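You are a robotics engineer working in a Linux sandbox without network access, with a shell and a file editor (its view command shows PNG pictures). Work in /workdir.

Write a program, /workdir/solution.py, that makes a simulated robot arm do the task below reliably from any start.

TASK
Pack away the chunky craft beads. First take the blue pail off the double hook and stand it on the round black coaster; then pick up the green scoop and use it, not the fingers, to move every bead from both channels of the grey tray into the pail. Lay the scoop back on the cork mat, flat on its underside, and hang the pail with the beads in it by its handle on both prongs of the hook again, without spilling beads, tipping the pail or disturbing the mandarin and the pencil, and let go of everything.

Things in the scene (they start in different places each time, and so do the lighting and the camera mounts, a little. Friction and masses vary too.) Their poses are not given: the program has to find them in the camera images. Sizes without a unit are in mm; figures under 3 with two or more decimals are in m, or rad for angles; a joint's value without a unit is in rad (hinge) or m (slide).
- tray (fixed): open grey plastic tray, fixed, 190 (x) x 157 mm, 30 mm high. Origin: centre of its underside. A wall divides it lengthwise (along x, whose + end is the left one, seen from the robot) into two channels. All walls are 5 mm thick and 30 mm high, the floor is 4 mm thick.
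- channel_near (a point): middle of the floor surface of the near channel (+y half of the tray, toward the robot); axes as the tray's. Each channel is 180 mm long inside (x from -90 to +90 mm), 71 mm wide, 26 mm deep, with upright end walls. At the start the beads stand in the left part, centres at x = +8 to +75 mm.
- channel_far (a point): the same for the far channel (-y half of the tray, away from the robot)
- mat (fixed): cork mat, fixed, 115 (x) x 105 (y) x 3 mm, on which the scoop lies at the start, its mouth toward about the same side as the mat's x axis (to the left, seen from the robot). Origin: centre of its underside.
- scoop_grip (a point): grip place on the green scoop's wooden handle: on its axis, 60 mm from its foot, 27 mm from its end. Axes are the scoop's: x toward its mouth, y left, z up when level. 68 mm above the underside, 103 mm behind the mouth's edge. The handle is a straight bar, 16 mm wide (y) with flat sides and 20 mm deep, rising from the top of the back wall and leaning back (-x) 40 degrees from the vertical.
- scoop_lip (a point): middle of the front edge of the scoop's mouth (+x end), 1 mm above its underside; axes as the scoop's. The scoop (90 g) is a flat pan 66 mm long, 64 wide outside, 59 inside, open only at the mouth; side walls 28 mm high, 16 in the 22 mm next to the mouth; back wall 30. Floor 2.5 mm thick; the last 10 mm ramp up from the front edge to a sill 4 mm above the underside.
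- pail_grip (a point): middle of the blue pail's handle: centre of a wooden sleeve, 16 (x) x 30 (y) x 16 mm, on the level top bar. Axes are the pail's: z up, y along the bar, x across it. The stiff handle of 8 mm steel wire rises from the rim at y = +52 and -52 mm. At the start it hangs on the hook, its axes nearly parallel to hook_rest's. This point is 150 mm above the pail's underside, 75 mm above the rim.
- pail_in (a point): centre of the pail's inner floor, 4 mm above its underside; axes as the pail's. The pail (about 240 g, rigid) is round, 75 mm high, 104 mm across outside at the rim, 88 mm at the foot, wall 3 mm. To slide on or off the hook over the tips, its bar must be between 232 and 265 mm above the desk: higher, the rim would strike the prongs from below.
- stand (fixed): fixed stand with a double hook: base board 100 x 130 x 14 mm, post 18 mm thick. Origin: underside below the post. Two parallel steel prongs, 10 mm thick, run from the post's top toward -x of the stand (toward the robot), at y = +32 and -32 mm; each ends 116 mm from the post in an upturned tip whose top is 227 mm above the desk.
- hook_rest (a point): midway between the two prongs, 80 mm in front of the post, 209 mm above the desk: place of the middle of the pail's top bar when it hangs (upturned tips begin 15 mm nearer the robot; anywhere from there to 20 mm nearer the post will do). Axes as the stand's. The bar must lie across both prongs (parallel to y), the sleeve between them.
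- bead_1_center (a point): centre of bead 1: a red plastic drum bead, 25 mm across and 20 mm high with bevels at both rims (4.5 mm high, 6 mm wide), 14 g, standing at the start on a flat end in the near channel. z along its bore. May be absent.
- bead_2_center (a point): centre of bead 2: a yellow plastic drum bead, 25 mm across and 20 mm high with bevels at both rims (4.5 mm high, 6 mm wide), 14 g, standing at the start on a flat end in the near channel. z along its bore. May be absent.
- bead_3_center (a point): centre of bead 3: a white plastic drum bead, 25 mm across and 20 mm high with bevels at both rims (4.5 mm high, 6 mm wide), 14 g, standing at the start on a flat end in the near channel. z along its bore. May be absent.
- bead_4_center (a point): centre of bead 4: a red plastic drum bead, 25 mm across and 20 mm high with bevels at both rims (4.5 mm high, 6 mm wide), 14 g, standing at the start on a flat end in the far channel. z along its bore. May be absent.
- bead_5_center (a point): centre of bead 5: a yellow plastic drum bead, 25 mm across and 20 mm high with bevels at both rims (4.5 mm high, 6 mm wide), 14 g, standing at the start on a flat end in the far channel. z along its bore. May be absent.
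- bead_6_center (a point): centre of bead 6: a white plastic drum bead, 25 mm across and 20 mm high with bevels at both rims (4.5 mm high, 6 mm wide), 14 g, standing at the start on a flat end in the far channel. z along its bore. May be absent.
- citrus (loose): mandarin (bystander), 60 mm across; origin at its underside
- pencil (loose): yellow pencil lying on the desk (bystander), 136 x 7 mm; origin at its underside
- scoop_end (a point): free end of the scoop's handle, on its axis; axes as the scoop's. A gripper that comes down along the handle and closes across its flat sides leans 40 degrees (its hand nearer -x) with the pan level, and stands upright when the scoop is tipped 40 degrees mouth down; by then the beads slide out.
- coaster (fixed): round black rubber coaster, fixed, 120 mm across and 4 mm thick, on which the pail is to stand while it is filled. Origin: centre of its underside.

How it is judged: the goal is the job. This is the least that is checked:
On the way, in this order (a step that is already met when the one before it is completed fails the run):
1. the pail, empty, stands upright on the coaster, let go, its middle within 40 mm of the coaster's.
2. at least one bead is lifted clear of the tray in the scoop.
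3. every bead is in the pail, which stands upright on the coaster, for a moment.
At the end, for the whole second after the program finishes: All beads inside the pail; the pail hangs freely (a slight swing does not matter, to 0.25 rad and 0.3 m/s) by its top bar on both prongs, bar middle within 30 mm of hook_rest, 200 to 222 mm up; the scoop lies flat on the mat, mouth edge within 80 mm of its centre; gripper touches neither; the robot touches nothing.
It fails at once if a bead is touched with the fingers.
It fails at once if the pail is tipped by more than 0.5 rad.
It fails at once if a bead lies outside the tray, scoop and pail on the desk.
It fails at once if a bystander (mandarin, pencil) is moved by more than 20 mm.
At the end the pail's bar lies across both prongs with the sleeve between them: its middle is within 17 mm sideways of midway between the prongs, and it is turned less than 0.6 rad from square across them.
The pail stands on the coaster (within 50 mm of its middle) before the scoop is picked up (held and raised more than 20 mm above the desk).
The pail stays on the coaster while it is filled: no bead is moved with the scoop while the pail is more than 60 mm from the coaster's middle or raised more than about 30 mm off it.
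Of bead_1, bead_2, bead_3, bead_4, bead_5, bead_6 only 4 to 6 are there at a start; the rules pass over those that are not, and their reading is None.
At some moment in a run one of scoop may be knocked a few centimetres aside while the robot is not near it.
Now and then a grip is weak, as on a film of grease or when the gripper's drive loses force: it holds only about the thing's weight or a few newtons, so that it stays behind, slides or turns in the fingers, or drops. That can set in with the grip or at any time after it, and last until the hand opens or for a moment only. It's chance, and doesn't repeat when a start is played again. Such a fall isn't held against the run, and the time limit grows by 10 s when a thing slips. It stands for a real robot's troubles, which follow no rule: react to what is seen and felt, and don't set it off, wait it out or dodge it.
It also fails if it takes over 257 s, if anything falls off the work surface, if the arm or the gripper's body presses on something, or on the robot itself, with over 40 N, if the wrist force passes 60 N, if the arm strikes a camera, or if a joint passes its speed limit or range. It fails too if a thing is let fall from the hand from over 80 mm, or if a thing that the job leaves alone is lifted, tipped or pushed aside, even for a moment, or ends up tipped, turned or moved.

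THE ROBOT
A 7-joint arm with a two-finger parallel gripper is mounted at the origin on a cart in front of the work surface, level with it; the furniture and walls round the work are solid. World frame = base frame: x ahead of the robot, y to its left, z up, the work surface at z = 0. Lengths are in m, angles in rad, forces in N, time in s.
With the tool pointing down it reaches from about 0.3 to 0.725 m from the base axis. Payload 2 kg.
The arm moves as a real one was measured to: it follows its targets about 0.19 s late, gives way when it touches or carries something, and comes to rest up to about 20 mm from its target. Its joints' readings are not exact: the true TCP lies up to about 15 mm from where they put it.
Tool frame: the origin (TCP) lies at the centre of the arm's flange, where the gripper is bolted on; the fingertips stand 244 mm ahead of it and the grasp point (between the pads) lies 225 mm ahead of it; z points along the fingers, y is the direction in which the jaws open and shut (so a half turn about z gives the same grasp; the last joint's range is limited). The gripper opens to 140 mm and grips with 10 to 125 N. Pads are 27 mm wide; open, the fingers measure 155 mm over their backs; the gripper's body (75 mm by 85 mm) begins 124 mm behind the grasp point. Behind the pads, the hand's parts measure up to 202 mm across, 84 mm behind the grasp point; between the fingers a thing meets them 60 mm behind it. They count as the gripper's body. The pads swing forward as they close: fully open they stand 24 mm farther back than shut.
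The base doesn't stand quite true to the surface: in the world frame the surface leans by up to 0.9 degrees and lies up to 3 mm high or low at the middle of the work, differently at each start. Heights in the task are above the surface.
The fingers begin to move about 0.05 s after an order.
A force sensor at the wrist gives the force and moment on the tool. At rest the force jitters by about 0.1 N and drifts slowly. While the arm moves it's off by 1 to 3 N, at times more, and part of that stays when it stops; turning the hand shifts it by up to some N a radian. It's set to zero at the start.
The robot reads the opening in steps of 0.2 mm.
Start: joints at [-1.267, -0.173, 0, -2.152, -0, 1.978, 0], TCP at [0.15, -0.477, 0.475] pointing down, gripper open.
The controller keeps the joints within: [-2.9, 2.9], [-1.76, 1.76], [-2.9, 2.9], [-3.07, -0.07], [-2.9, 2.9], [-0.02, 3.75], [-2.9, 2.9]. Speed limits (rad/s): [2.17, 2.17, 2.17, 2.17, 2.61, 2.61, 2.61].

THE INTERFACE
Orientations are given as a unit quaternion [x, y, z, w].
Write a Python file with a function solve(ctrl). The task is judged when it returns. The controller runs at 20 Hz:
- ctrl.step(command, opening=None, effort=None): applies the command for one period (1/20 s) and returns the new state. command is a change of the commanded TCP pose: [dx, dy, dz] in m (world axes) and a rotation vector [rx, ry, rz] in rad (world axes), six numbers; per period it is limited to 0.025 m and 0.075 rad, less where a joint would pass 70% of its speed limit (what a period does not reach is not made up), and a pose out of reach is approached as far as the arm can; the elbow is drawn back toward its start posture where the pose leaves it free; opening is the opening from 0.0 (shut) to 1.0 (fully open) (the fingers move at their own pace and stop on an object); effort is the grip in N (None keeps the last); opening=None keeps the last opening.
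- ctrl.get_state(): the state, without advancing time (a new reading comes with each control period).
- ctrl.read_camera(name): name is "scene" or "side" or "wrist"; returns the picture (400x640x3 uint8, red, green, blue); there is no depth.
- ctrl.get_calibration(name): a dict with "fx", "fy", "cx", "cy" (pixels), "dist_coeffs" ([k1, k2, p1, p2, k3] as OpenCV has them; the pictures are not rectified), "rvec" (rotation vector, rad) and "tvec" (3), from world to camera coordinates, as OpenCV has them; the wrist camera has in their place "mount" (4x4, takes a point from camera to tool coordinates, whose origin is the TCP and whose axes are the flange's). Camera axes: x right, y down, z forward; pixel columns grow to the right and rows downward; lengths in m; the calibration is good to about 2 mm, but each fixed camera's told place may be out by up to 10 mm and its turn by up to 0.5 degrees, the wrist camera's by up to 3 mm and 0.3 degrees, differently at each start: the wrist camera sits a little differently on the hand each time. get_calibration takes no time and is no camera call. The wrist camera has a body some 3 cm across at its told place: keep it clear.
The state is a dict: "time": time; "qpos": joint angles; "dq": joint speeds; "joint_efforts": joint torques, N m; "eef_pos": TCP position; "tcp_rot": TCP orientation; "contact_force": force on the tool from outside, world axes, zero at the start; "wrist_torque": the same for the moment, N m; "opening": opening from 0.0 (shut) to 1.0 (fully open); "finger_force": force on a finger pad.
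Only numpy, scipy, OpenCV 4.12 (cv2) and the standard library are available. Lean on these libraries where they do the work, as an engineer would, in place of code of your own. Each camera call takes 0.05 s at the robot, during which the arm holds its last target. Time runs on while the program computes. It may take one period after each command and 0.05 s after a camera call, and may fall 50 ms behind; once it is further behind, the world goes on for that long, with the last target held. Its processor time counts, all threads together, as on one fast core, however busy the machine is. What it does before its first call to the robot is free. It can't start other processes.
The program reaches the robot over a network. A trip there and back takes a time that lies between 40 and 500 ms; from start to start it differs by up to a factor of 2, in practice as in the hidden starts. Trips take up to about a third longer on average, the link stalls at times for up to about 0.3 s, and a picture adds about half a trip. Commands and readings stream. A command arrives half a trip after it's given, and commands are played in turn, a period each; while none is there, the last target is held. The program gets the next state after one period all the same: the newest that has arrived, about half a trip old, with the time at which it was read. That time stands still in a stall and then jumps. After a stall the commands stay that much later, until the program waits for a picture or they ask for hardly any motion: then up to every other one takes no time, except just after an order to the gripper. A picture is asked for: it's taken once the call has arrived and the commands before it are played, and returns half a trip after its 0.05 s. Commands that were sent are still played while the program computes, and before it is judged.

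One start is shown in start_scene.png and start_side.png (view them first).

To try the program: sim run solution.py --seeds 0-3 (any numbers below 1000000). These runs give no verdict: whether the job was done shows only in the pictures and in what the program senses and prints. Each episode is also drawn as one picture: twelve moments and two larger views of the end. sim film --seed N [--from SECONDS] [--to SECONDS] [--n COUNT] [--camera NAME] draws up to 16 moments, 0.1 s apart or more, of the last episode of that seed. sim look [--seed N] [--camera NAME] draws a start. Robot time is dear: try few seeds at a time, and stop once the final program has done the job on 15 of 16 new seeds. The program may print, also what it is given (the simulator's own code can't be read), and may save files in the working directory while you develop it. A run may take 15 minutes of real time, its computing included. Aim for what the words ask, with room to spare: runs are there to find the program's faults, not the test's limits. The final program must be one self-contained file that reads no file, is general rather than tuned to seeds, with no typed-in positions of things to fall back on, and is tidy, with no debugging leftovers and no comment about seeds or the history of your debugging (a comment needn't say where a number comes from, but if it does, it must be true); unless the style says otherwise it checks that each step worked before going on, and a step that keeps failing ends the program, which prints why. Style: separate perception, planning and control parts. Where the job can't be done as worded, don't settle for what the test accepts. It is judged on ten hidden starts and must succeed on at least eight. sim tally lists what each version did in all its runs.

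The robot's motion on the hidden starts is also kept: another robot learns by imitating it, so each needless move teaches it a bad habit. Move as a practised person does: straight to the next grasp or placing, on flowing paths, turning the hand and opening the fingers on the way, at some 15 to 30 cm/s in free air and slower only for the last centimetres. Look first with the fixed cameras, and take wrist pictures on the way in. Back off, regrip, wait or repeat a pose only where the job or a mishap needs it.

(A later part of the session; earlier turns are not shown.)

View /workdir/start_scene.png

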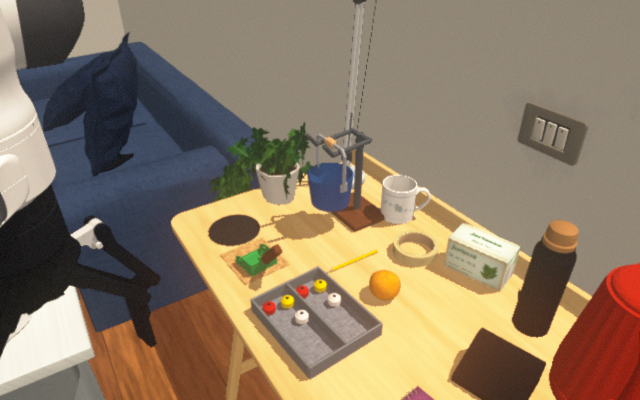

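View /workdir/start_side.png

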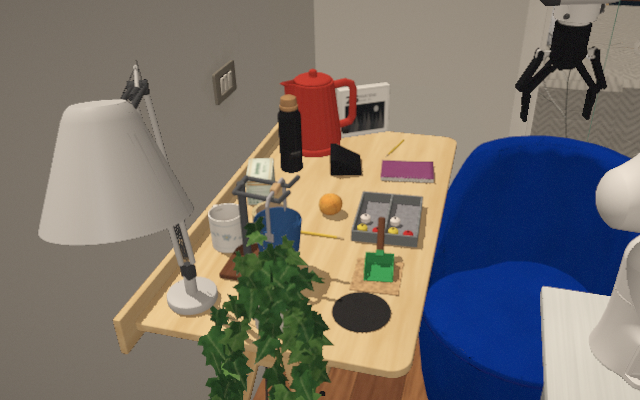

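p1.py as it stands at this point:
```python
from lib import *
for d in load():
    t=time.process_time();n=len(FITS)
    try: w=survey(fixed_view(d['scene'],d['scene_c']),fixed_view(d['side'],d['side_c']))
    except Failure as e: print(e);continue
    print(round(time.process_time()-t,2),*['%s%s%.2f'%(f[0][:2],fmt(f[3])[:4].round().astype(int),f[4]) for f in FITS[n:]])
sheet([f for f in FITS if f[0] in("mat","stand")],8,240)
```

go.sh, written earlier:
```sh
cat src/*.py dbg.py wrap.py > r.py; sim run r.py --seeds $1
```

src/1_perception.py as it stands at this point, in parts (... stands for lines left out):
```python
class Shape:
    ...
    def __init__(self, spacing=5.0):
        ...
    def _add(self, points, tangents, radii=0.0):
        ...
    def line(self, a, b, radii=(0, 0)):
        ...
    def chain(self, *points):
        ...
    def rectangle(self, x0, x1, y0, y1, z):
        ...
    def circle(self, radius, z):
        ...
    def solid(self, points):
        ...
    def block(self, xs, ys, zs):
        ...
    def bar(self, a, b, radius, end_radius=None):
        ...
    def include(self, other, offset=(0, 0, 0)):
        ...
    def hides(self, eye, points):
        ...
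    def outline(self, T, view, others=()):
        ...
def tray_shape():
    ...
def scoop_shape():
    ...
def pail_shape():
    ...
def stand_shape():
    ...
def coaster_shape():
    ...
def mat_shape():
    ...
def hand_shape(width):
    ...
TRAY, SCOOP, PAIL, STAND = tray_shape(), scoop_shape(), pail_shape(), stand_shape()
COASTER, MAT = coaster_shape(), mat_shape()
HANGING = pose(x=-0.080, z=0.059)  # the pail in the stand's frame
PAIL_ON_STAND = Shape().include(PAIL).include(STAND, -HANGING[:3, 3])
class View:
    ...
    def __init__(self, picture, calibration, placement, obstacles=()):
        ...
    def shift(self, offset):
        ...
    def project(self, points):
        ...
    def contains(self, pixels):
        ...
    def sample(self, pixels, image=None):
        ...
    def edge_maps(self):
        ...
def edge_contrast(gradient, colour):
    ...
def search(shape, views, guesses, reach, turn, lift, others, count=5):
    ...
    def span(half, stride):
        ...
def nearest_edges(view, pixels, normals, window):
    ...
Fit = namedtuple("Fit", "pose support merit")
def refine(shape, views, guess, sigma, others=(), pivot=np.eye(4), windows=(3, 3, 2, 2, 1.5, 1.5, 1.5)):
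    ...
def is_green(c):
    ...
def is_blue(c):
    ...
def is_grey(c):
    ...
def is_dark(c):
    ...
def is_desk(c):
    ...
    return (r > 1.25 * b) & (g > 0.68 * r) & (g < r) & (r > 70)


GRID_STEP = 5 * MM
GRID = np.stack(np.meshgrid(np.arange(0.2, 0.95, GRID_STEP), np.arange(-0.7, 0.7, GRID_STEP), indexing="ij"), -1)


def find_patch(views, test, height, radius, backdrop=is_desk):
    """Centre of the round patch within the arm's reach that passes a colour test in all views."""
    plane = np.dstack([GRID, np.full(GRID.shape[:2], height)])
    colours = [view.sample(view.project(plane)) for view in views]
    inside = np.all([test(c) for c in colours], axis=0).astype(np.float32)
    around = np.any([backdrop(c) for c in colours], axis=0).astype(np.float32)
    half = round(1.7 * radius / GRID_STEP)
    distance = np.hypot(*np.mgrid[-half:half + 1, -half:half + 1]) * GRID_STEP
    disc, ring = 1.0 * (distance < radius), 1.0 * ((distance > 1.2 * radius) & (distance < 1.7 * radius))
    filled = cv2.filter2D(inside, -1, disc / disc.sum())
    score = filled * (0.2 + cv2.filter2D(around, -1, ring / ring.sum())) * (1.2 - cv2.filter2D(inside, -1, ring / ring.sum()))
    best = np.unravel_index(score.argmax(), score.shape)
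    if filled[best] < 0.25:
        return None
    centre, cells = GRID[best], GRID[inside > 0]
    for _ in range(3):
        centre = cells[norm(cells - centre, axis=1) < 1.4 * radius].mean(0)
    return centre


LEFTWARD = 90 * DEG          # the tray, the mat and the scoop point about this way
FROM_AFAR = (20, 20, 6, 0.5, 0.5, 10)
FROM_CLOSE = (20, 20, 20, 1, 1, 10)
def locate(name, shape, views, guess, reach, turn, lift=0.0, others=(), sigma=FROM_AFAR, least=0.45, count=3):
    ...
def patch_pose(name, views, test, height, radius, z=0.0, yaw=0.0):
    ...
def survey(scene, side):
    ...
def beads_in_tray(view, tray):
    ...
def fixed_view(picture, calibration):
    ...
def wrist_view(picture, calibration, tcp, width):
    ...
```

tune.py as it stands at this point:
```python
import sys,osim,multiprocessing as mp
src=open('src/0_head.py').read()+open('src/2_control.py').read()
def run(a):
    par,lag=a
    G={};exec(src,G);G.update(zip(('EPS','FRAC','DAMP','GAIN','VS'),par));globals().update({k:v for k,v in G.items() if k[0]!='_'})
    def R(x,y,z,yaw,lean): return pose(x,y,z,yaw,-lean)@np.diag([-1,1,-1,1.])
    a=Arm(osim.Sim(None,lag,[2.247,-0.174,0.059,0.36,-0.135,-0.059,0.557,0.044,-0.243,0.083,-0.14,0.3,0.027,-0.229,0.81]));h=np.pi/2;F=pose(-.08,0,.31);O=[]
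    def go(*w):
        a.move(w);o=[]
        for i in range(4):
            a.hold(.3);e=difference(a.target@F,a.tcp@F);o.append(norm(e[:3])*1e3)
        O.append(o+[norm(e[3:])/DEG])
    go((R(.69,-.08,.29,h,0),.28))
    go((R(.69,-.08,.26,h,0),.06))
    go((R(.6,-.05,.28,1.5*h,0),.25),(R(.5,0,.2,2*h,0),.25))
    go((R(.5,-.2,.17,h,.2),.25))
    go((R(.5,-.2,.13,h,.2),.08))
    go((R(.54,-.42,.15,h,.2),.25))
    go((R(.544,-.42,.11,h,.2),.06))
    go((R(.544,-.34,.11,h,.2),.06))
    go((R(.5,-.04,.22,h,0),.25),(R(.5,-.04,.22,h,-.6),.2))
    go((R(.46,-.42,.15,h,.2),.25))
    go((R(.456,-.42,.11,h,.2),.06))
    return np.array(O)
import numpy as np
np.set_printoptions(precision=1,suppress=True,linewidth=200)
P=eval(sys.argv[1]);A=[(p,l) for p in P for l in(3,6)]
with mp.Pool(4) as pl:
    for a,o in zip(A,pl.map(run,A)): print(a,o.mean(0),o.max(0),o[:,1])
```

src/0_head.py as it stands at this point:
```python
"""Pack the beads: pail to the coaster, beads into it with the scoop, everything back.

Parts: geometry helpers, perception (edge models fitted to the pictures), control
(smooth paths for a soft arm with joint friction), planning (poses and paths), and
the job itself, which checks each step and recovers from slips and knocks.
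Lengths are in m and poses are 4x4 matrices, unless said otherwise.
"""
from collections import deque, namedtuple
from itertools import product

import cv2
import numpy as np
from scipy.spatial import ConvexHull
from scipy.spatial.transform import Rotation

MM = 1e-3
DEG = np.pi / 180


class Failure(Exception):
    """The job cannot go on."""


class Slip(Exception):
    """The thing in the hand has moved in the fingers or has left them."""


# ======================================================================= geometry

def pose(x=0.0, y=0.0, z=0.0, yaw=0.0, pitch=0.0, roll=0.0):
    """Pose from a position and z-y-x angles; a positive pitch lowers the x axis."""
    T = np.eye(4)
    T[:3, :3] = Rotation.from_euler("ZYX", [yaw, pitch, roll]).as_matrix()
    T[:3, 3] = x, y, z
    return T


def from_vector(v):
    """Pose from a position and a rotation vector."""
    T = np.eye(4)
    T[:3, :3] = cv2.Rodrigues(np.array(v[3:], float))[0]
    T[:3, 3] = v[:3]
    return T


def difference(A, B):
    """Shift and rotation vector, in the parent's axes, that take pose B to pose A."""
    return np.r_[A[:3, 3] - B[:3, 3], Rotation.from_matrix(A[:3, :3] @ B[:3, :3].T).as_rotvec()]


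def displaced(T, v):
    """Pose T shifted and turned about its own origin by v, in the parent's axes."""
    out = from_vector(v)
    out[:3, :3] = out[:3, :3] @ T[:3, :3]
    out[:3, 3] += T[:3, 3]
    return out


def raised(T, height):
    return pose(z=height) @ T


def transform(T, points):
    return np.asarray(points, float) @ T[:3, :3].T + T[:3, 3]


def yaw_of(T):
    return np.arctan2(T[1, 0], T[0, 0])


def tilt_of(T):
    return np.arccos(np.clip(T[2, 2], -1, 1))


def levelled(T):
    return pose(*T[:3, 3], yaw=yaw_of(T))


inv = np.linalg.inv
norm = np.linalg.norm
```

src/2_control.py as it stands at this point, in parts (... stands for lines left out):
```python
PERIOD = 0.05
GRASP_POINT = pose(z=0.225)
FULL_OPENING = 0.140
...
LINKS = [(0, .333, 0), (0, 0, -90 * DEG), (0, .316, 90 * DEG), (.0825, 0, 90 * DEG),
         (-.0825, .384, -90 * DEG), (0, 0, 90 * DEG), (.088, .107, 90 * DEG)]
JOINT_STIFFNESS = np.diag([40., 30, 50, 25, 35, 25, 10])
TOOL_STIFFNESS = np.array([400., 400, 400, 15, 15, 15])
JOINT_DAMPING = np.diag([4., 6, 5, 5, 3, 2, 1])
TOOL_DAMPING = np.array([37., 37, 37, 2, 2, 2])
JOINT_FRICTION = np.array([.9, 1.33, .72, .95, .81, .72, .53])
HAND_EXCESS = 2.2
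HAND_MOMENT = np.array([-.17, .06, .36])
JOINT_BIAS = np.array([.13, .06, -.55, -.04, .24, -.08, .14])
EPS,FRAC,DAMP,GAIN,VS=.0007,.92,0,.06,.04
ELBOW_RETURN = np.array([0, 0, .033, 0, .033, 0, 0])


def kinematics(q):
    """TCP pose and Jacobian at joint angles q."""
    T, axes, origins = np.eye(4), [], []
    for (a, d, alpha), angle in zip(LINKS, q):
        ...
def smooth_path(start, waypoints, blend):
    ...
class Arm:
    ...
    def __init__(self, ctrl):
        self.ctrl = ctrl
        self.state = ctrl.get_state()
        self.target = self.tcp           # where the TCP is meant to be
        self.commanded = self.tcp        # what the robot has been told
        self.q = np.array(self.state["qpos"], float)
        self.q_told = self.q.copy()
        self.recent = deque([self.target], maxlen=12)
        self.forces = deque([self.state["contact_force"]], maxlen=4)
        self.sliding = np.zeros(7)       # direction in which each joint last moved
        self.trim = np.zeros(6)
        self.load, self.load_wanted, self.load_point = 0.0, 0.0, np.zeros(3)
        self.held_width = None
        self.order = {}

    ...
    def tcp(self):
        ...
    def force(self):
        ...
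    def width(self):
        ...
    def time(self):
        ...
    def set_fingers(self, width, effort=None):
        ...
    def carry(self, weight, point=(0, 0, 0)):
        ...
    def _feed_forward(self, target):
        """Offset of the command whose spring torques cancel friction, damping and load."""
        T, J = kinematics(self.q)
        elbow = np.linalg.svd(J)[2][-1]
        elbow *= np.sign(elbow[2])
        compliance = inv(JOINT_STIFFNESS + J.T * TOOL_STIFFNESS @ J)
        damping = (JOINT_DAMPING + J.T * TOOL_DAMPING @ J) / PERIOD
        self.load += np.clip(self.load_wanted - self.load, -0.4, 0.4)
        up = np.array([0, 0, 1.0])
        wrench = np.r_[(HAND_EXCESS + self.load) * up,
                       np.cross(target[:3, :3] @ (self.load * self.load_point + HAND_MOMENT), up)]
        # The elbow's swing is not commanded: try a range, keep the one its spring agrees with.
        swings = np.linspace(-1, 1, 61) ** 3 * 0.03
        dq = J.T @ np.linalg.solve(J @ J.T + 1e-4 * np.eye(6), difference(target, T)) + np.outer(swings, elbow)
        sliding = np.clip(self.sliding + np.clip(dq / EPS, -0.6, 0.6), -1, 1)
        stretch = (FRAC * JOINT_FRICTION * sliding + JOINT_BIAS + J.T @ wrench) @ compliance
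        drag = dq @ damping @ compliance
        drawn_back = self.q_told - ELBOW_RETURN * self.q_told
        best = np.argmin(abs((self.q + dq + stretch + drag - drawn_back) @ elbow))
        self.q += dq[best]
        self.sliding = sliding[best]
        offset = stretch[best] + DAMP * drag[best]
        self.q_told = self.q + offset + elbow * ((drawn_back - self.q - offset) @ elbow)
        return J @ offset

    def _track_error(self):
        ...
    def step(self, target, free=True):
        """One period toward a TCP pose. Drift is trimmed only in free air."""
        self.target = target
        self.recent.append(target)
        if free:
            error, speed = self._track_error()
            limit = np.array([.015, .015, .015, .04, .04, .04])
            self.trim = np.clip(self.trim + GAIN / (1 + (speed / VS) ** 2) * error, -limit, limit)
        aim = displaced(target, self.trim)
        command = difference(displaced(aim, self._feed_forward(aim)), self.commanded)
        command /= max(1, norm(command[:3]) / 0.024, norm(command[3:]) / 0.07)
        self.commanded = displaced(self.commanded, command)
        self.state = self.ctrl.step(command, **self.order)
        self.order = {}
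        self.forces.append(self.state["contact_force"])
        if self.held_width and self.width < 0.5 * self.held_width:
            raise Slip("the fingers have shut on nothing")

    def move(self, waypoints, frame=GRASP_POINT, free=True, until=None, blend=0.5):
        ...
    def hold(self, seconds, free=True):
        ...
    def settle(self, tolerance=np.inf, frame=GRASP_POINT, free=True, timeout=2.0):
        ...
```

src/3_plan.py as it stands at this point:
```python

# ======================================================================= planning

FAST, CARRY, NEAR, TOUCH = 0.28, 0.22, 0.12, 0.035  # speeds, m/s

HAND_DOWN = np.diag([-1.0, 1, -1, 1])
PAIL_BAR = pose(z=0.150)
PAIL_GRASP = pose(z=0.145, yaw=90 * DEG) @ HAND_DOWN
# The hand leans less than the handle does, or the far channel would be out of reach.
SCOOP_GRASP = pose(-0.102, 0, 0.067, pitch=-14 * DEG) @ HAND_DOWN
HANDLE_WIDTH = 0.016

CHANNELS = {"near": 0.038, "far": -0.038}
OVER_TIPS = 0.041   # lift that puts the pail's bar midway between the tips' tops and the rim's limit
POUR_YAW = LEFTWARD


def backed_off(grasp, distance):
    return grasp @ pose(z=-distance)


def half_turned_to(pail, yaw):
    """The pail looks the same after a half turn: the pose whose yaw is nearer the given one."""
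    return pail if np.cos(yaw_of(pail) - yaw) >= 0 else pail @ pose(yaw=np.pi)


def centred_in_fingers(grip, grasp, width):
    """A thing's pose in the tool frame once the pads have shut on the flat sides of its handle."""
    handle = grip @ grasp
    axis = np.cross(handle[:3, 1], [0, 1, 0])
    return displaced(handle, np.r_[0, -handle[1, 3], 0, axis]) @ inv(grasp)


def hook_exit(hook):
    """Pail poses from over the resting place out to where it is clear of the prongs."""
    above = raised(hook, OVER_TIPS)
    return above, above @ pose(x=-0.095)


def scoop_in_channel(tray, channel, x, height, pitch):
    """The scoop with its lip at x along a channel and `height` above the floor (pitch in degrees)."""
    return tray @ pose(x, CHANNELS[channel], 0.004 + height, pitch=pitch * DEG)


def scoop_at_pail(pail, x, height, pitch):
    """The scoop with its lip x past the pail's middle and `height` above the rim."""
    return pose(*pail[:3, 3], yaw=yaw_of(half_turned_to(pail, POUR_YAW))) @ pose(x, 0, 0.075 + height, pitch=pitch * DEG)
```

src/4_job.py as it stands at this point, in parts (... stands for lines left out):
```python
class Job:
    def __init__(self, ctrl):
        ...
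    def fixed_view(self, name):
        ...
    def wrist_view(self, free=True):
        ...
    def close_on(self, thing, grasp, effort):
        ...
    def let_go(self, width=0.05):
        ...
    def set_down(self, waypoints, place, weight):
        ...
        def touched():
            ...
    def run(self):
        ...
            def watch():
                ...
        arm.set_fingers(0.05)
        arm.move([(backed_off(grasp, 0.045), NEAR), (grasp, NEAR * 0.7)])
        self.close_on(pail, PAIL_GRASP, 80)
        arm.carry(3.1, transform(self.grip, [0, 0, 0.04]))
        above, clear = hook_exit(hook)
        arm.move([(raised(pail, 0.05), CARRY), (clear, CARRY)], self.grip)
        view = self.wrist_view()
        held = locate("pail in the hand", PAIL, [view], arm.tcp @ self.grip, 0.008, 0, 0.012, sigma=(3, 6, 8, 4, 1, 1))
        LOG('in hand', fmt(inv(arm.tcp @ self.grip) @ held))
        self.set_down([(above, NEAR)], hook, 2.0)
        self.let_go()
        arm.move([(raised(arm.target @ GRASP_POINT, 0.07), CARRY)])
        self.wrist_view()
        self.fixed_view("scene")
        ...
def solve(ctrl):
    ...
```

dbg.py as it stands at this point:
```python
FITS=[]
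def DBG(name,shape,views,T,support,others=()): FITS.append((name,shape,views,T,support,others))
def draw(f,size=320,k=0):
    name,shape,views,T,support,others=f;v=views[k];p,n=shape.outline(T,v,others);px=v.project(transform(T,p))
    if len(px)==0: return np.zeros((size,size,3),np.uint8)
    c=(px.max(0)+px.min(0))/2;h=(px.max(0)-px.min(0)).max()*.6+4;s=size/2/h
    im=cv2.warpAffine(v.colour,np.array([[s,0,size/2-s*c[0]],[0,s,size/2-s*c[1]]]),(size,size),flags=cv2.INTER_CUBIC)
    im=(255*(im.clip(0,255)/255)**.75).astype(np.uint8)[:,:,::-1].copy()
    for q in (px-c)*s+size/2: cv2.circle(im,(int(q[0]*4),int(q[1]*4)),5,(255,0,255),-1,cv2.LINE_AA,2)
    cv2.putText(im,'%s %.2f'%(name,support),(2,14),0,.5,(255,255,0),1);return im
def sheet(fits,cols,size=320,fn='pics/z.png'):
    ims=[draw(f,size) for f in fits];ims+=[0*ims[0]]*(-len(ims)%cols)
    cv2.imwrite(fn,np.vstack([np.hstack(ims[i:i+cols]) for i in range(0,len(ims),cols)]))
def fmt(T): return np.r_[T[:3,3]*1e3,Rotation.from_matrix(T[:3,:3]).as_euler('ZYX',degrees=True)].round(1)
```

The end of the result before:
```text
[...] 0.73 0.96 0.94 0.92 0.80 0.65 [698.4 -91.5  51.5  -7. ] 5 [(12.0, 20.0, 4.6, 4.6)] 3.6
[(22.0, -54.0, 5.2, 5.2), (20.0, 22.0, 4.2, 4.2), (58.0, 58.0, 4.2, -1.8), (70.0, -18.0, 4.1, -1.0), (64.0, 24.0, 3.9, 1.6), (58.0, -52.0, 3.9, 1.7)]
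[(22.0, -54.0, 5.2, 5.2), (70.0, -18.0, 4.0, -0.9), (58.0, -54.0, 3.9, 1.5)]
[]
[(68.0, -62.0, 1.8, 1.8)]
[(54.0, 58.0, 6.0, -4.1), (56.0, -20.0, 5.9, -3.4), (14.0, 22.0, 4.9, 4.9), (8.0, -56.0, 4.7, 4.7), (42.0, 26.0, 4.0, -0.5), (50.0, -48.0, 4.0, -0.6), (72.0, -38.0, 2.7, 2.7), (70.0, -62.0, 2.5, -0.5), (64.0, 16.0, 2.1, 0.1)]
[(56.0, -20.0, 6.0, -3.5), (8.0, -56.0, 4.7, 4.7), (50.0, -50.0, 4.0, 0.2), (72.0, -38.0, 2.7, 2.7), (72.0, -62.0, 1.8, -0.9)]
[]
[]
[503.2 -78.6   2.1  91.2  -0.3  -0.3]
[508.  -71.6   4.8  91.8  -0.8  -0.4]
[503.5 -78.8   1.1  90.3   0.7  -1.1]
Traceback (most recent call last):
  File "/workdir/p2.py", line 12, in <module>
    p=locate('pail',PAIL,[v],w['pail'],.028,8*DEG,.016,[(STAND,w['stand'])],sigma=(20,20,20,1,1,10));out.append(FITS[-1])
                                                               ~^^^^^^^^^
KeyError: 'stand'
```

```bash
cd /workdir; python3 - <<'E'
s=open('src/1_perception.py').read()
def rep(a,b):
    global s
    assert a in s,a
    s=s.replace(a,b)
a=s.index("def find_patch(");
s=s[:a]+'''def find_patch(name, views, test, height, radius, near=None):
    """Centre (x, y) of the round patch on the desk that passes a colour test in all views."""
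    plane = np.dstack([GRID, np.full(GRID.shape[:2], height)])
    colours = [view.sample(view.project(plane)) for view in views]
    inside = np.all([test(c) for c in colours], axis=0).astype(np.float32)
    desk = np.any([is_desk(c) for c in colours], axis=0).astype(np.float32)
    half = round(1.7 * radius / GRID_STEP)
    distance = np.hypot(*np.mgrid[-half:half + 1, -half:half + 1]) * GRID_STEP
    disc, ring = 1.0 * (distance < radius), 1.0 * ((distance > 1.2 * radius) & (distance < 1.7 * radius))
    disc, ring = disc / disc.sum(), ring / ring.sum()
    filled = cv2.filter2D(inside, -1, disc)
    if near is not None:
        filled *= norm(GRID - near[:2, 3], axis=2) < 0.15
    score = filled * (0.2 + cv2.filter2D(desk, -1, ring)) * (1.2 - cv2.filter2D(inside, -1, ring))
    best = np.unravel_index(score.argmax(), score.shape)
    if filled[best] < 0.25:
        raise NotSeen(f"cannot see the {name}")
    centre, cells = GRID[best], GRID[inside > 0]
    for _ in range(3):
        centre = cells[norm(cells - centre, axis=1) < 1.4 * radius].mean(0)
    return centre


LEFTWARD = 90 * DEG                 # the tray, the mat and the scoop point about this way
PAN_CENTRE = pose(x=-0.033)
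SCOOP_HANDLE = pose(-0.102, 0, 0.067)
PAIL_BAR = pose(z=0.150)
FROM_AFAR = (20, 20, 6, 0.5, 0.5, 10)
FROM_CLOSE = (20, 20, 20, 1, 1, 10)


def locate(name, shape, views, guess, reach, turn, lift=0.0, others=(), sigma=FROM_AFAR, least=0.45, count=3):
    """The best fit among the likeliest poses near a guess (or a list of guesses)."""
    starts = search(shape, views, guess if isinstance(guess, list) else [guess], reach, turn, lift, others, count)
    fit = max((refine(shape, views, start, sigma, others) for start in starts), key=lambda f: f.merit)
    DBG(name, shape, views, fit.pose, fit.support, others)
    if fit.support < least:
        raise NotSeen(f"cannot make out the {name}")
    return fit.pose


def survey(scene, side):
    """Poses of all things at the start, from the two fixed cameras."""
    both = [scene, side]
    coaster = pose(*find_patch("coaster", both, is_dark, 0.004, 0.058))
    coaster = locate("coaster", COASTER, [scene], coaster, 0.02, 0, count=1)
    side.shift(coaster[:3, 3] - locate("coaster", COASTER, [side], coaster, 0.035, 0, count=1)[:3, 3])
    desk = coaster[2, 3]
    tray = pose(*find_patch("tray", both, is_grey, 0.02, 0.08), desk, LEFTWARD)
    tray = locate("tray", TRAY, both, tray, 0.03, 20 * DEG, least=0.35)
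    tray = refine(TRAY, [scene], tray, FROM_AFAR).pose
    scoop = find_scoop(both, pose(z=desk + 0.003, yaw=LEFTWARD), anywhere=True)
    mat = locate("mat", MAT, both, raised(levelled(scoop) @ PAN_CENTRE, -0.003), 0.05, 30 * DEG, others=[(SCOOP, scoop)])
    pail = pose(*find_patch("pail", [scene], is_blue, 0.1, 0.05), HANGING[2, 3])
    pail = locate("pail on its hook", PAIL_ON_STAND, [scene], pail, 0.035, 30 * DEG, least=0.4)
    return dict(tray=tray, coaster=coaster, scoop=scoop, mat=mat, pail=pail)


def find_scoop(views, last, anywhere=False):
    """The scoop lying flat, at the height of its last pose and not far from it."""
    height = last[2, 3]
    centre = find_patch("scoop", views, is_green, height + 0.012, 0.03, None if anywhere else last)
    guess = pose(*centre, height, yaw_of(last)) @ inv(PAN_CENTRE)
    return locate("scoop", SCOOP, views, guess, 0.02, 50 * DEG, sigma=(20, 20, 1, 1, 1, 10), least=0.6)


def find_fallen_scoop(view, last):
    """The scoop after a fall: it may lie flat or rest askew on the tray or the pail."""
    centre = find_patch("scoop", [view], is_green, last[2, 3] + 0.025, 0.028, last)
    guesses = [pose(*centre, last[2, 3] + 0.02, yaw_of(last), pitch * DEG, roll * DEG) @ inv(PAN_CENTRE)
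               for pitch, roll in product((-18, 0, 18, 36), (-22, 0, 22))]
    return locate("fallen scoop", SCOOP, [view], guesses, 0.018, 45 * DEG, 0.02,
                  sigma=(10, 10, 6, 8, 8, 10), least=0.6, count=12)


def find_hung_pail(view, guess):
    """The pail on the hook, and the pose in which it would hang there in the middle."""
    both = locate("pail on its hook", PAIL_ON_STAND, [view], guess, 0.045, 6 * DEG, 0.02, sigma=FROM_CLOSE, least=0.4)
    stand = locate("hook", STAND, [view], both @ inv(HANGING), 0.01, 3 * DEG, 0, [(PAIL, both)], (10, 10, 3, 1, 1, 3), 0.4)
    pail = locate("pail", PAIL, [view], stand @ HANGING, 0.02, 8 * DEG, 0, [(STAND, stand)], (10, 10, 1, 1, 1, 5))
    along, _, up = (inv(stand) @ pail)[:3, 3]
    return pail, stand @ pose(along, 0, up)


def find_standing_pail(view, last):
    """The pail upright at the height of its last pose and not far from it."""
    centre = find_patch("pail", [view], is_blue, last[2, 3] + 0.07, 0.045, last)
    return locate("pail", PAIL, [view], pose(*centre, last[2, 3], yaw_of(last)), 0.02, 90 * DEG,
                  sigma=(20, 20, 0.5, 1, 1, 10), least=0.55)


def find_held_scoop(view, expected, others=()):
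    """The scoop in the fingers, between which it can turn about their axis and slide."""
    fit = refine(SCOOP, [view], expected, (1, 3, 0.7, 0.5, 3, 1.5), others, SCOOP_HANDLE)
    if fit.support < 0.6:
        starts = [expected @ SCOOP_HANDLE @ pose(z=-slide, pitch=turn * DEG) @ inv(SCOOP_HANDLE)
                  for slide, turn in product((0, 0.01), range(-16, 60, 4))]
        fits = [refine(SCOOP, [view], T, (3, 3, 3, 0.5, 4, 1.5), others, SCOOP_HANDLE, (4, 3, 2, 1.5)) for T in starts]
        fit = max(fits + [fit], key=lambda f: f.merit)
    DBG('held', SCOOP, [view], fit.pose, fit.support, others)
    return fit


def beads_in_tray(view, tray):
    """Centres (tray frame) of round spots on the tray's floor that are coloured or brighter than it."""
    cell = 2 * MM
    plane = np.stack(np.meshgrid(np.arange(-20, 56) * cell, np.arange(-48, 49) * cell, [0.019], indexing="ij"), -1)[:, :, 0]
    colour = cv2.GaussianBlur(view.sample(view.project(transform(tray, plane))), (0, 0), 1.5)
    floor = (abs(plane[..., 0] - 0.035) < 0.046) & (abs(abs(plane[..., 1]) - 0.038) < 0.026)
    light = colour.mean(2)
    warmth = (colour[..., 0] - colour[..., 2]) / (light + 30)
    coloured = (warmth - np.median(warmth[floor])) / 0.55
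    ring = [np.roll(light, (round(9.5 * np.cos(a)), round(9.5 * np.sin(a))), (0, 1)) for a in np.arange(12) * np.pi / 6]
    white = np.log((light + 1) / (np.sort(ring, axis=0)[8] + 1)) / 0.22
    score = np.maximum(coloured, white) * floor
    LOG('tray score', score[:, :48].max(), score[:, 48:].max())
    centres = []
    while score.max() > 1:
        centres.append(plane[np.unravel_index(score.argmax(), score.shape)])
        score[norm(plane - centres[-1], axis=2) < 0.024] = 0
    return centres


def scoop_fill(view, scoop):
    """About how many beads lie in the front of the scoop, from how much of its green they cover."""
    plane = np.stack(np.meshgrid(np.arange(-36, -4, 1.5), np.arange(-24, 25, 1.5), [4]), -1)[:, :, 0] * MM
    covered = ~is_green(view.sample(view.project(transform(scoop, plane))))
    return covered.sum() * 1.5 ** 2 / (np.pi * 11 ** 2)


def fixed_view(picture, calibration):
    return View(picture, calibration, inv(from_vector(np.r_[calibration["tvec"], calibration["rvec"]])))


def wrist_view(picture, calibration, tcp, width):
    return View(picture, calibration, tcp @ calibration["mount"], [(hand_shape(width), tcp)])

'''
open('src/1_perception.py','w').write(s)

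s=open('src/0_head.py').read()
rep('''class Slip(Exception):
    """The thing in the hand has moved in the fingers or has left them."""''','''class Mishap(Exception):
    """A step has gone wrong in a way that another try may mend."""


class NotSeen(Mishap):
    """A thing was not found in a picture."""''')
open('src/0_head.py','w').write(s)

s=open('src/2_control.py').read()
rep("        self.held_width = None\n","        self.press, self.press_point = np.zeros(3), np.zeros(3)  # force to apply; where, in the tool frame\n        self.holding = False\n")
rep('''HAND_MOMENT), up)]
''','''HAND_MOMENT), up)]
        wrench += np.r_[self.press, np.cross(target[:3, :3] @ self.press_point, self.press)]
''')
rep('''        if self.held_width and self.width < 0.5 * self.held_width:
            raise Slip("the fingers have shut on nothing")''','''        if self.holding and self.width < 0.007:
            self.holding = False
            raise Mishap("the thing has slipped out of the fingers")
        if self.guarded and norm(self.force) > 22:
            raise Mishap("the hand has met an obstacle")''')
rep("        self.holding = False\n        self.order","        self.holding = False\n        self.guarded = True\n        self.order")
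rep("EPS,FRAC,DAMP,GAIN,VS=.0007,.92,0,.06,.04\n","")
rep("dq / EPS","dq / 0.0007");rep("FRAC *","0.92 *");rep("stretch[best] + DAMP * drag[best]","stretch[best]");rep("GAIN /","0.06 /");rep("speed / VS","speed / 0.04")
open('src/2_control.py','w').write(s)
E
cat > src/3_plan.py <<'E'

# ======================================================================= planning

FAST, CARRY, NEAR, SLOW, TOUCH = 0.28, 0.22, 0.14, 0.08, 0.04  # speeds, m/s

HAND_DOWN = np.diag([-1.0, 1, -1, 1])
PAIL_GRASP = PAIL_BAR @ pose(z=-0.004, yaw=90 * DEG) @ HAND_DOWN
# The hand leans less than the handle does, or the far channel would be out of reach.
SCOOP_GRASP = SCOOP_HANDLE @ pose(pitch=-14 * DEG) @ HAND_DOWN
HANDLE_WIDTH = 0.016

CHANNELS = {"near": 0.038, "far": -0.038}  # y in the tray's frame
END_WALL = 0.090                            # x in the tray's frame
OVER_TIPS = 0.042                           # lift that lets the pail's bar pass the hook's tips


def backed_off(grasp, distance):
    return grasp @ pose(z=-distance)


def half_turned_to(pail, yaw):
    """The pail looks the same after a half turn: the pose whose yaw is nearer the given one."""
    return pail if np.cos(yaw_of(pail) - yaw) >= 0 else pail @ pose(yaw=np.pi)


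def centred_in_fingers(grip, grasp):
    """A thing's pose in the tool frame once the pads have shut on the flat sides of its handle."""
    handle = grip @ grasp
    return displaced(handle, np.r_[0, -handle[1, 3], 0, np.cross(handle[:3, 1], [0, 1, 0])]) @ inv(grasp)


def arc(start, goal):
    """Waypoints for the empty hand that keep to the higher end's height while near that end."""
    high, low = (start, goal) if start[2, 3] > goal[2, 3] else (goal, start)
    via = displaced(high, 0.35 * difference(low, high) * [1, 1, 0, 1, 1, 1])
    return [(via, FAST), (goal, FAST)]


def pail_viewpoint(pail):
    """Above the handle, and aside so that the fingers do not hide it."""
    return levelled(pail) @ pose(0, -0.035, 0.075) @ PAIL_GRASP


def scoop_viewpoint(scoop, distance=0.085):
    return backed_off(levelled(scoop) @ SCOOP_GRASP, distance)


def hook_exit(hook):
    """Pail poses over its resting place and out in front, clear of the prongs."""
    above = raised(hook, OVER_TIPS)
    return above, above @ pose(x=-0.09)


def on_prongs(pail, hook):
    """Whether the pail's bar rests on the hook, with the sleeve between the prongs."""
    x, y, z, _, _, turn = difference(inv(hook @ PAIL_BAR) @ half_turned_to(pail, yaw_of(hook)) @ PAIL_BAR, np.eye(4))
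    return abs(x) < 0.02 and abs(y) < 0.013 and abs(z) < 0.012 and abs(turn) < 0.3


def on_mat(scoop, mat):
    """Whether the whole pan lies on the mat."""
    corners = transform(inv(mat) @ scoop, list(product((-0.066, 0), (-0.032, 0.032), [0])))
    return bool((abs(corners[:, :2]) < [0.0575, 0.0525]).all())


def channel_holding(scoop, tray):
    """The channel in which the scoop lies, if any."""
    x, y, z = (inv(tray) @ scoop)[:3, 3]
    return next((name for name, middle in CHANNELS.items()
                 if abs(x) < END_WALL + 0.01 and abs(y - middle) < 0.01 and z < 0.015), None)


def in_channel(tray, channel, x, height, pitch):
    """The scoop with its lip at x along a channel, `height` above the floor, `pitch` degrees mouth down."""
    return tray @ pose(x, CHANNELS[channel], 0.004 + height, pitch=pitch * DEG)


def at_pail(pail, x, height, pitch):
    """The scoop with its lip x past the pail's bar, `height` above the rim, `pitch` degrees mouth down."""
    return levelled(half_turned_to(pail, LEFTWARD)) @ pose(x, 0, 0.075 + height, pitch=pitch * DEG)


def pouring_path(tray, channel, pail):
    """Up along the end wall, which keeps the beads in until the mouth is raised, then to the pail."""
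    return [(in_channel(tray, channel, END_WALL, 0.020, -10), SLOW),
            (in_channel(tray, channel, END_WALL - 0.001, 0.045, -14), NEAR),
            (in_channel(tray, channel, END_WALL + 0.012, 0.072, -14), CARRY),
            (at_pail(pail, -0.045, 0.030, -10), CARRY),
            (at_pail(pail, -0.018, 0.018, 8), CARRY),
            (at_pail(pail, -0.014, -0.002, 50), CARRY)]


def leaving_pail(pail):
    return [(at_pail(pail, -0.040, 0.025, 38), CARRY), (at_pail(pail, -0.085, 0.015, 20), FAST)]

E
cat > src/4_job.py <<'E'

# ======================================================================== the job

PAIL_WEIGHT, SCOOP_WEIGHT, BEAD_WEIGHT = 2.4, 0.9, 0.14  # N
TRIES = 4


class Job:
    """Poses are kept as the arm reads them, each measured with the wrist camera from close by.

    `seen` holds the same things as the scene camera places them, up to a few centimetres off.
    """

    def __init__(self, ctrl):
        self.ctrl = ctrl
        self.arm = Arm(ctrl)
        self.seen = survey(self.fixed_view("scene"), self.fixed_view("side"))
        self.pail, self.scoop = self.seen["pail"], self.seen["scoop"]
        self.hook = self.coaster = self.mat = self.tray = None
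        self.seen_to_arm = np.eye(4)
        self.pail_weight = PAIL_WEIGHT
        self.held, self.grip = None, None   # name of the thing in the hand, its pose in the tool frame
        self.scoop_fell = False
        self.way_out = []                   # waypoints that begin the next move, clearing what is near
        self.channels_to_do = list(CHANNELS)
        self.passes = 0

    # ------------------------------------------------------------------ looking

    def fixed_view(self, name):
        return fixed_view(self.ctrl.read_camera(name), self.ctrl.get_calibration(name))

    def wrist_view(self, free=True):
        self.arm.settle(free=free)
        picture = self.ctrl.read_camera("wrist")
        self.arm.state = self.ctrl.get_state()
        return wrist_view(picture, self.ctrl.get_calibration("wrist"), self.arm.tcp, self.arm.width)

    def first_look(self, view):
        """From over the hook: find it, the pail and the coaster, and how far the arm's readings are off."""
        pail, hook = find_hung_pail(view, self.pail)
        guess = pose(*(pail - self.seen["pail"])[:3, 3]) @ self.seen["coaster"]
        self.coaster = locate("coaster", COASTER, [view], guess, 0.03, 0, 0.016, sigma=FROM_CLOSE)
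        self.pail, self.hook = pail, hook
        self.learn_offset(self.coaster, self.seen["coaster"])
        LOG('pail', fmt(pail), 'hook', fmt(hook), 'coaster', fmt(self.coaster))

    def learn_offset(self, measured, seen):
        self.seen_to_arm = pose(*(measured - seen)[:3, 3])
        self.scoop, self.mat, self.tray = (self.seen_to_arm @ self.seen[name] for name in ("scoop", "mat", "tray"))

    def look_at_pail(self):
        """Go over the pail and measure it, on the hook or standing."""
        self.travel(pail_viewpoint(self.pail), 0.075)
        view = self.wrist_view()
        if self.hook is None:
            self.first_look(view)
        elif self.pail[2, 3] > self.coaster[2, 3] + 0.03:
            stand = self.hook @ inv(HANGING)
            try:
                self.pail = locate("pail", PAIL, [view], self.hook, 0.03, 20 * DEG, 0, [(STAND, stand)],
                                   (10, 10, 1, 3, 3, 5), least=0.6)
            except NotSeen:
                self.pail = find_standing_pail(view, raised(self.pail, self.coaster[2, 3] - self.pail[2, 3]))
        else:
            self.pail = find_standing_pail(view, self.pail)
        self.pail = half_turned_to(self.pail, 45 * DEG)
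        LOG('pail', fmt(self.pail))

    def look_at_scoop(self):
        """Go over the scoop's handle and measure the scoop, and the mat if it lies there."""
        self.travel(scoop_viewpoint(self.scoop, 0.13 if self.scoop_fell else 0.085), 0.09)
        view = self.wrist_view()
        fell, self.scoop_fell = self.scoop_fell, True
        if fell:
            self.scoop = find_fallen_scoop(view, self.scoop)
        else:
            if norm((self.scoop - self.mat)[:2, 3]) < 0.11:
                self.mat = locate("mat", MAT, [view], self.mat, 0.016, 4 * DEG, 0.008, [(SCOOP, self.scoop)],
                                  (10, 10, 8, 0.5, 0.5, 5), least=0.3)
                self.scoop = raised(self.scoop, self.mat[2, 3] + 0.003 - self.scoop[2, 3])
            self.scoop = find_scoop([view], self.scoop)
        self.scoop_fell = False
        LOG('scoop', fmt(self.scoop), 'mat', fmt(self.mat))

    def spot_scoop(self, scene):
        """Update the scoop's pose from the scene camera, in case it has been knocked."""
        last = inv(self.seen_to_arm) @ self.scoop
        self.seen["scoop"] = find_scoop([scene], raised(last, self.seen["mat"][2, 3] + 0.003 - last[2, 3]))
        self.scoop = self.seen_to_arm @ self.seen["scoop"]
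        LOG('spotted', fmt(inv(self.seen['mat']) @ self.seen['scoop']))

    def check_scoop_in_hand(self, view, others=()):
        """Measure the scoop in the fingers; it must not have turned or slid in them."""
        tcp = self.arm.tcp
        fit = find_held_scoop(view, tcp @ self.grip, others)
        change = difference(inv(tcp @ self.grip) @ fit.pose, np.eye(4))
        LOG('in hand', fmt(inv(tcp @ self.grip) @ fit.pose), round(fit.support, 2))
        if fit.support > 0.45:
            self.grip = inv(tcp) @ fit.pose
        if fit.support < 0.45 or norm(change[:3]) > 0.009 or abs(change[4]) > 4 * DEG:
            raise Mishap("the scoop has moved in the fingers")

    # ------------------------------------------------------------------ handling

    def in_hand(self):
        return self.arm.tcp @ self.grip

    def travel(self, goal, width):
        """Move the empty hand, opening the fingers on the way."""
        way, self.way_out = self.way_out, []
        start = way[-1][0] if way else self.arm.target @ GRASP_POINT
        self.arm.set_fingers(width)
        self.arm.move(way + arc(start, goal))

    def carry(self, waypoints, **options):
        way, self.way_out = self.way_out, []
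        return self.arm.move(way + waypoints, self.grip, **options)

    def grasp(self, name, thing, grasp, effort):
        """Come down along the fingers and shut them on a handle."""
        arm = self.arm
        arm.set_fingers(0.05)
        arm.move([(backed_off(thing @ grasp, 0.055), NEAR), (backed_off(thing @ grasp, 0.015), NEAR), (thing @ grasp, SLOW)])
        arm.settle(3 * MM, timeout=1.0)
        grip = centred_in_fingers(inv(arm.tcp) @ thing, grasp)
        LOG('grasp err', difference(thing @ grasp, arm.tcp @ GRASP_POINT) * 1e3)
        arm.set_fingers(0, effort)
        widths = deque(maxlen=3)
        for _ in range(30):
            stamp = arm.time
            arm.step(arm.target, free=False)
            if arm.time > stamp:
                widths.append(arm.width)
            if arm.width < 2 * HANDLE_WIDTH and len(widths) == 3 and np.ptp(widths) < 0.5 * MM:
                break
        LOG('closed', arm.width, arm.state['finger_force'])
        if abs(arm.width - HANDLE_WIDTH) > 0.006:
            raise Mishap(f"the fingers did not shut on the {name}'s handle")
        self.held, self.grip, arm.holding = name, grip, True

    def set_down(self, waypoints, place):
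        """Carry the thing along waypoints, lower it onto its place until it is felt, and let go."""
        arm = self.arm
        unloaded = [arm.force[2]]

        def height():
            return self.in_hand()[2, 3] - place[2, 3]

        def landed():
            if height() > 0.025:
                unloaded[0] = arm.force[2]
            return arm.force[2] - unloaded[0] > (2.0 if height() < 0.010 else 5.0)

        felt = self.carry(waypoints + [(raised(place, 0.010), NEAR), (raised(place, -0.018), TOUCH)], until=landed)
        for _ in range(0 if felt else 10):
            arm.step(arm.target, free=False)
            felt = felt or landed()
        LOG('set down', felt, difference(self.in_hand(), place) * 1e3)
        if not felt:
            raise Mishap(f"the {self.held} did not come to rest on anything")
        rested = raised(place, height())
        arm.carry(0)
        self.carry([(rested, NEAR)], free=False, blend=0.15)
        self.let_go()
        return rested

    def let_go(self):
        arm = self.arm
        self.held, arm.holding, arm.press = None, False, np.zeros(3)
        arm.carry(0)
        arm.set_fingers(0.05)
        for _ in range(30):
            arm.step(arm.target, free=False)
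            if arm.width > HANDLE_WIDTH + 0.008:
                break
        else:
            raise Failure("the fingers do not open")
        self.way_out = [(backed_off(arm.target @ GRASP_POINT, 0.06), CARRY)]

    # ------------------------------------------------------------------ the pail

    def take_pail(self):
        """Grasp the pail and plan its way off the hook or the desk."""
        self.grasp("pail", self.pail, PAIL_GRASP, 80)
        self.arm.carry(self.pail_weight, transform(self.grip, [0, 0, 0.045]))
        if self.pail[2, 3] > self.coaster[2, 3] + 0.03:
            above, clear = hook_exit(pose(*self.pail[:3, 3], yaw_of(self.hook)))
            self.way_out = [(raised(above, 0.003), NEAR), (clear, NEAR)]
        else:
            self.way_out = [(raised(self.pail, 0.045), NEAR)]

    def pail_to_coaster(self):
        self.look_at_pail()
        self.take_pail()
        place = pose(*self.coaster[:3, 3], LEFTWARD) @ pose(z=0.004)
        self.pail = self.set_down([(raised(place, 0.045), CARRY)], place)
        scene = self.fixed_view("scene")
        wanted = pose(*self.seen["coaster"][:3, 3], LEFTWARD) @ pose(z=0.004)
        found = locate("pail on the coaster", PAIL, [scene], wanted, 0.03, 10 * DEG, sigma=(20, 20, 1, 1, 1, 5))
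        LOG('on coaster', fmt(inv(wanted) @ found))
        if norm((found - wanted)[:2, 3]) > 0.02:
            raise Mishap("the pail does not stand in the middle of the coaster")
        try:
            self.spot_scoop(scene)
        except NotSeen:
            pass  # the wrist camera looks for it anyway

    def hang_pail(self):
        self.look_at_pail()
        if on_prongs(self.pail, self.hook):
            return
        self.take_pail()
        above, clear = hook_exit(self.hook)
        self.carry([(clear, CARRY)])
        view = self.wrist_view()
        held = locate("pail in the hand", PAIL, [view], self.in_hand(), 0.006, 0, 0.016, sigma=(3, 5, 6, 4, 1, 1))
        LOG('in hand', fmt(inv(self.in_hand()) @ held))
        if norm((held @ PAIL_BAR - self.in_hand() @ PAIL_BAR)[:3, 3]) > 0.006:
            self.grip = inv(self.arm.tcp) @ held
            self.way_out = [(clear, NEAR)]
        self.pail = self.set_down([(above, NEAR)], self.hook)
        self.look_at_pail()
        if not on_prongs(self.pail, self.hook):
            raise Mishap("the pail does not hang on both prongs")

    # ------------------------------------------------------------------ the scoop

    def take_scoop(self):
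        self.look_at_scoop()
        self.grasp("scoop", self.scoop, SCOOP_GRASP, 110)
        self.arm.carry(SCOOP_WEIGHT, transform(self.grip, [-0.055, 0, 0.025]))
        self.way_out = [(raised(self.scoop, 0.06), CARRY)]

    def measure_tray(self, view, reach):
        self.tray = locate("tray", TRAY, [view], self.tray, reach, 3 * DEG, 0.6 * reach, [(SCOOP, self.in_hand())],
                           FROM_CLOSE, least=0.5, count=5)
        LOG('tray', fmt(self.tray))

    def dip(self, channel):
        """Lower the scoop, mouth first, to the floor behind the beads. Returns the floor's height."""
        arm = self.arm
        self.carry([(in_channel(self.tray, channel, 0.025, 0.056, 0), FAST)])
        view = self.wrist_view()
        self.check_scoop_in_hand(view)
        self.measure_tray(view, 0.02)
        unloaded = arm.force[2]

        def height():
            return self.lip(channel)[2]

        def landed():
            return height() < 0.034 and arm.force[2] - unloaded > (1.5 if height() < 0.008 else 3.0)

        self.carry([(in_channel(self.tray, channel, -0.015, 0.038, 14), NEAR),
                    (in_channel(self.tray, channel, -0.015, 0.008, 14), 0.06),
                    (in_channel(self.tray, channel, -0.015, -0.020, 14), TOUCH)], until=landed)
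        LOG('floor', self.lip(channel) * 1e3, arm.force[2] - unloaded)
        if abs(height()) > 0.012:
            self.way_out = [(in_channel(self.tray, channel, -0.015, 0.056, 10), NEAR)]
            return None
        return height()

    def lip(self, channel):
        """Where the scoop's lip is: along the channel, across it, above its floor."""
        return (inv(in_channel(self.tray, channel, 0, 0, 0)) @ self.in_hand())[:3, 3]

    def sweep(self, channel, floor):
        """Slide the scoop along the floor to the end wall, which pushes the beads over its lip."""
        arm, axes = self.arm, self.tray[:3, :3]
        press = np.array([0.7, 0, -2.0])
        arm.press_point = self.grip[:3, 3]

        def steer():
            press[1] = np.clip(press[1] - 40 * self.lip(channel)[1], -2, 2)
            arm.press = axes @ press
            LOG(' ', self.lip(channel) * 1e3, press, axes.T @ arm.force, arm.state['wrist_torque'] * 10)

        start = self.lip(channel)[0]
        way = [(in_channel(self.tray, channel, start + 0.001, floor, 13), NEAR),
               (in_channel(self.tray, channel, 0.020, floor, 4), 0.11)] if start < 0 else []
        self.carry(way + [(in_channel(self.tray, channel, END_WALL - 0.025, floor, 3), SLOW),
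                          (in_channel(self.tray, channel, END_WALL + 0.002, floor, 3), 0.06)], free=False, until=steer)
        # A bead can jam on the edge of a side wall: press harder and work the scoop from side to side.
        for i in range(90):
            if self.lip(channel)[0] > END_WALL - 0.005:
                break
            press[0] = min(press[0] + 0.25, 6.0)
            sideways = 3.5 * np.sin(2 * np.pi * max(0, i - 14) * PERIOD / 1.2)
            arm.press = axes @ (press + [0, sideways, 0])
            arm.step(arm.target, free=False)
            LOG(' ', self.lip(channel) * 1e3, axes.T @ arm.press, axes.T @ arm.force, arm.state['wrist_torque'] * 10)
        arm.press = axes @ [2.0, 0, -1.5]
        view = self.wrist_view(free=False)
        self.check_scoop_in_hand(view)
        self.measure_tray(view, 0.006)
        arm.press = np.zeros(3)
        LOG('swept', i, self.lip(channel) * 1e3, 'fill', scoop_fill(view, self.in_hand()))
        return self.lip(channel)[0] > END_WALL - 0.008

    def pour(self, channel):
        arm = self.arm
        arm.carry(SCOOP_WEIGHT + 2 * BEAD_WEIGHT, transform(self.grip, [-0.05, 0, 0.025]))
        self.carry(pouring_path(self.tray, channel, self.pail))
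        arm.carry(SCOOP_WEIGHT, transform(self.grip, [-0.055, 0, 0.025]))
        for pitch in (58, 64, None):
            fill = scoop_fill(self.wrist_view(), self.in_hand())
            LOG('poured', fill)
            if fill < 0.4 or pitch is None:
                break
            self.carry([(at_pail(self.pail, -0.020, 0.002, pitch), FAST)], blend=0.2)
        self.way_out = leaving_pail(self.pail)
        if fill >= 0.4:
            self.check_scoop_in_hand(self.wrist_view(), [(PAIL, self.pail)])
            raise Mishap("a bead does not leave the scoop")

    def fill_pail(self):
        self.take_scoop()
        lying_in = channel_holding(self.scoop, self.tray)
        while self.channels_to_do:
            self.passes += 1
            if self.passes > 10:
                raise Failure("the beads cannot be scooped out of the tray")
            channel = lying_in or self.channels_to_do[0]
            if lying_in:
                self.way_out, floor, lying_in = [], self.lip(channel)[2], None
            else:
                floor = self.dip(channel)
            if floor is None:
                continue
            if not self.sweep(channel, floor):
                self.way_out = [(in_channel(self.tray, channel, 0.03, floor + 0.002, 6), SLOW),
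                                (in_channel(self.tray, channel, 0.02, 0.056, 0), NEAR)]
                continue
            self.pour(channel)
            left = beads_in_tray(self.fixed_view("scene"), self.seen["tray"])
            if not any(bead[1] * CHANNELS[channel] > 0 for bead in left) and channel in self.channels_to_do:
                self.channels_to_do.remove(channel)

    def lay_scoop_down(self, pitch=0.0):
        place = self.mat @ pose(z=0.003) @ inv(PAN_CENTRE)
        self.scoop = levelled(self.set_down([(raised(place, 0.055) @ pose(pitch=pitch), CARRY)], place @ pose(pitch=pitch)))

    def return_scoop(self):
        if self.held != "scoop":
            self.take_scoop()
        elif self.way_out:
            self.way_out = self.way_out[:1]
        self.lay_scoop_down()

    # ------------------------------------------------------------------ the whole

    def recover(self):
        """Stop, leave what is in the hand in a safe place, and note where to look for it."""
        arm = self.arm
        arm.guarded, arm.press, self.way_out = False, np.zeros(3), []
        here, gone = arm.tcp, not arm.holding
        arm.holding = False
        if self.held == "pail":
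            self.pail = levelled(here @ self.grip)
            near_hook = (inv(self.hook) @ self.pail)[0, 3] > -0.045
            self.pail = self.hook if near_hook else raised(self.pail, self.coaster[2, 3] - self.pail[2, 3])
        if self.held == "scoop":
            self.scoop = levelled(here @ self.grip)
            self.scoop_fell = gone
        arm.move([(here @ GRASP_POINT, FAST)], free=False, blend=0.3)
        arm.guarded = True
        if self.held == "scoop" and not gone and not channel_holding(self.scoop, self.tray):
            turned = difference(inv(GRASP_POINT) @ self.grip @ SCOOP_GRASP, np.eye(4))
            self.way_out = [(raised(self.in_hand(), 0.05), NEAR)]
            self.lay_scoop_down(max(0.0, norm(turned[3:]) - 20 * DEG))
            return
        if self.held == "pail" and not gone:
            self.set_down([], self.pail)
            return
        if self.held == "scoop":
            self.scoop[2, 3] = self.mat[2, 3] + 0.003
        self.let_go()

    def attempt(self, what, step):
        for _ in range(TRIES):
            try:
                return step()
            except Mishap as mishap:
                reason = mishap
                print(f"While trying to {what}: {mishap}")
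                LOG('MISHAP', mishap)
            try:
                self.recover()
            except Mishap:
                self.arm.guarded = False
                self.let_go()
        raise Failure(f"could not {what}: {reason}")

    def run(self):
        self.attempt("stand the pail on the coaster", self.pail_to_coaster)
        self.attempt("move the beads into the pail", self.fill_pail)
        self.attempt("lay the scoop on the mat", self.return_scoop)
        self.attempt("hang the pail on the hook", self.hang_pail)
        for _ in range(TRIES):
            self.attempt("find the scoop", lambda: self.spot_scoop(self.fixed_view("scene")))
            if on_mat(self.seen["scoop"], self.seen["mat"]):
                return
            self.attempt("lay the scoop on the mat", self.return_scoop)
            self.travel(raised(self.way_out[-1][0], 0.05), 0.06)
        raise Failure("the scoop does not stay on the mat")


def solve(ctrl):
    try:
        Job(ctrl).run()
        print("Done.")
    except (Failure, Mishap) as reason:
        print("Stopped:", reason)
E
sed -i "s/def DBG(name/def LOG(*a): pass\ndef DBG(name/" dbg.py; OMP_NUM_THREADS=1 python3 p1.py | cut -c1-200; sh go.sh 0-3
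```

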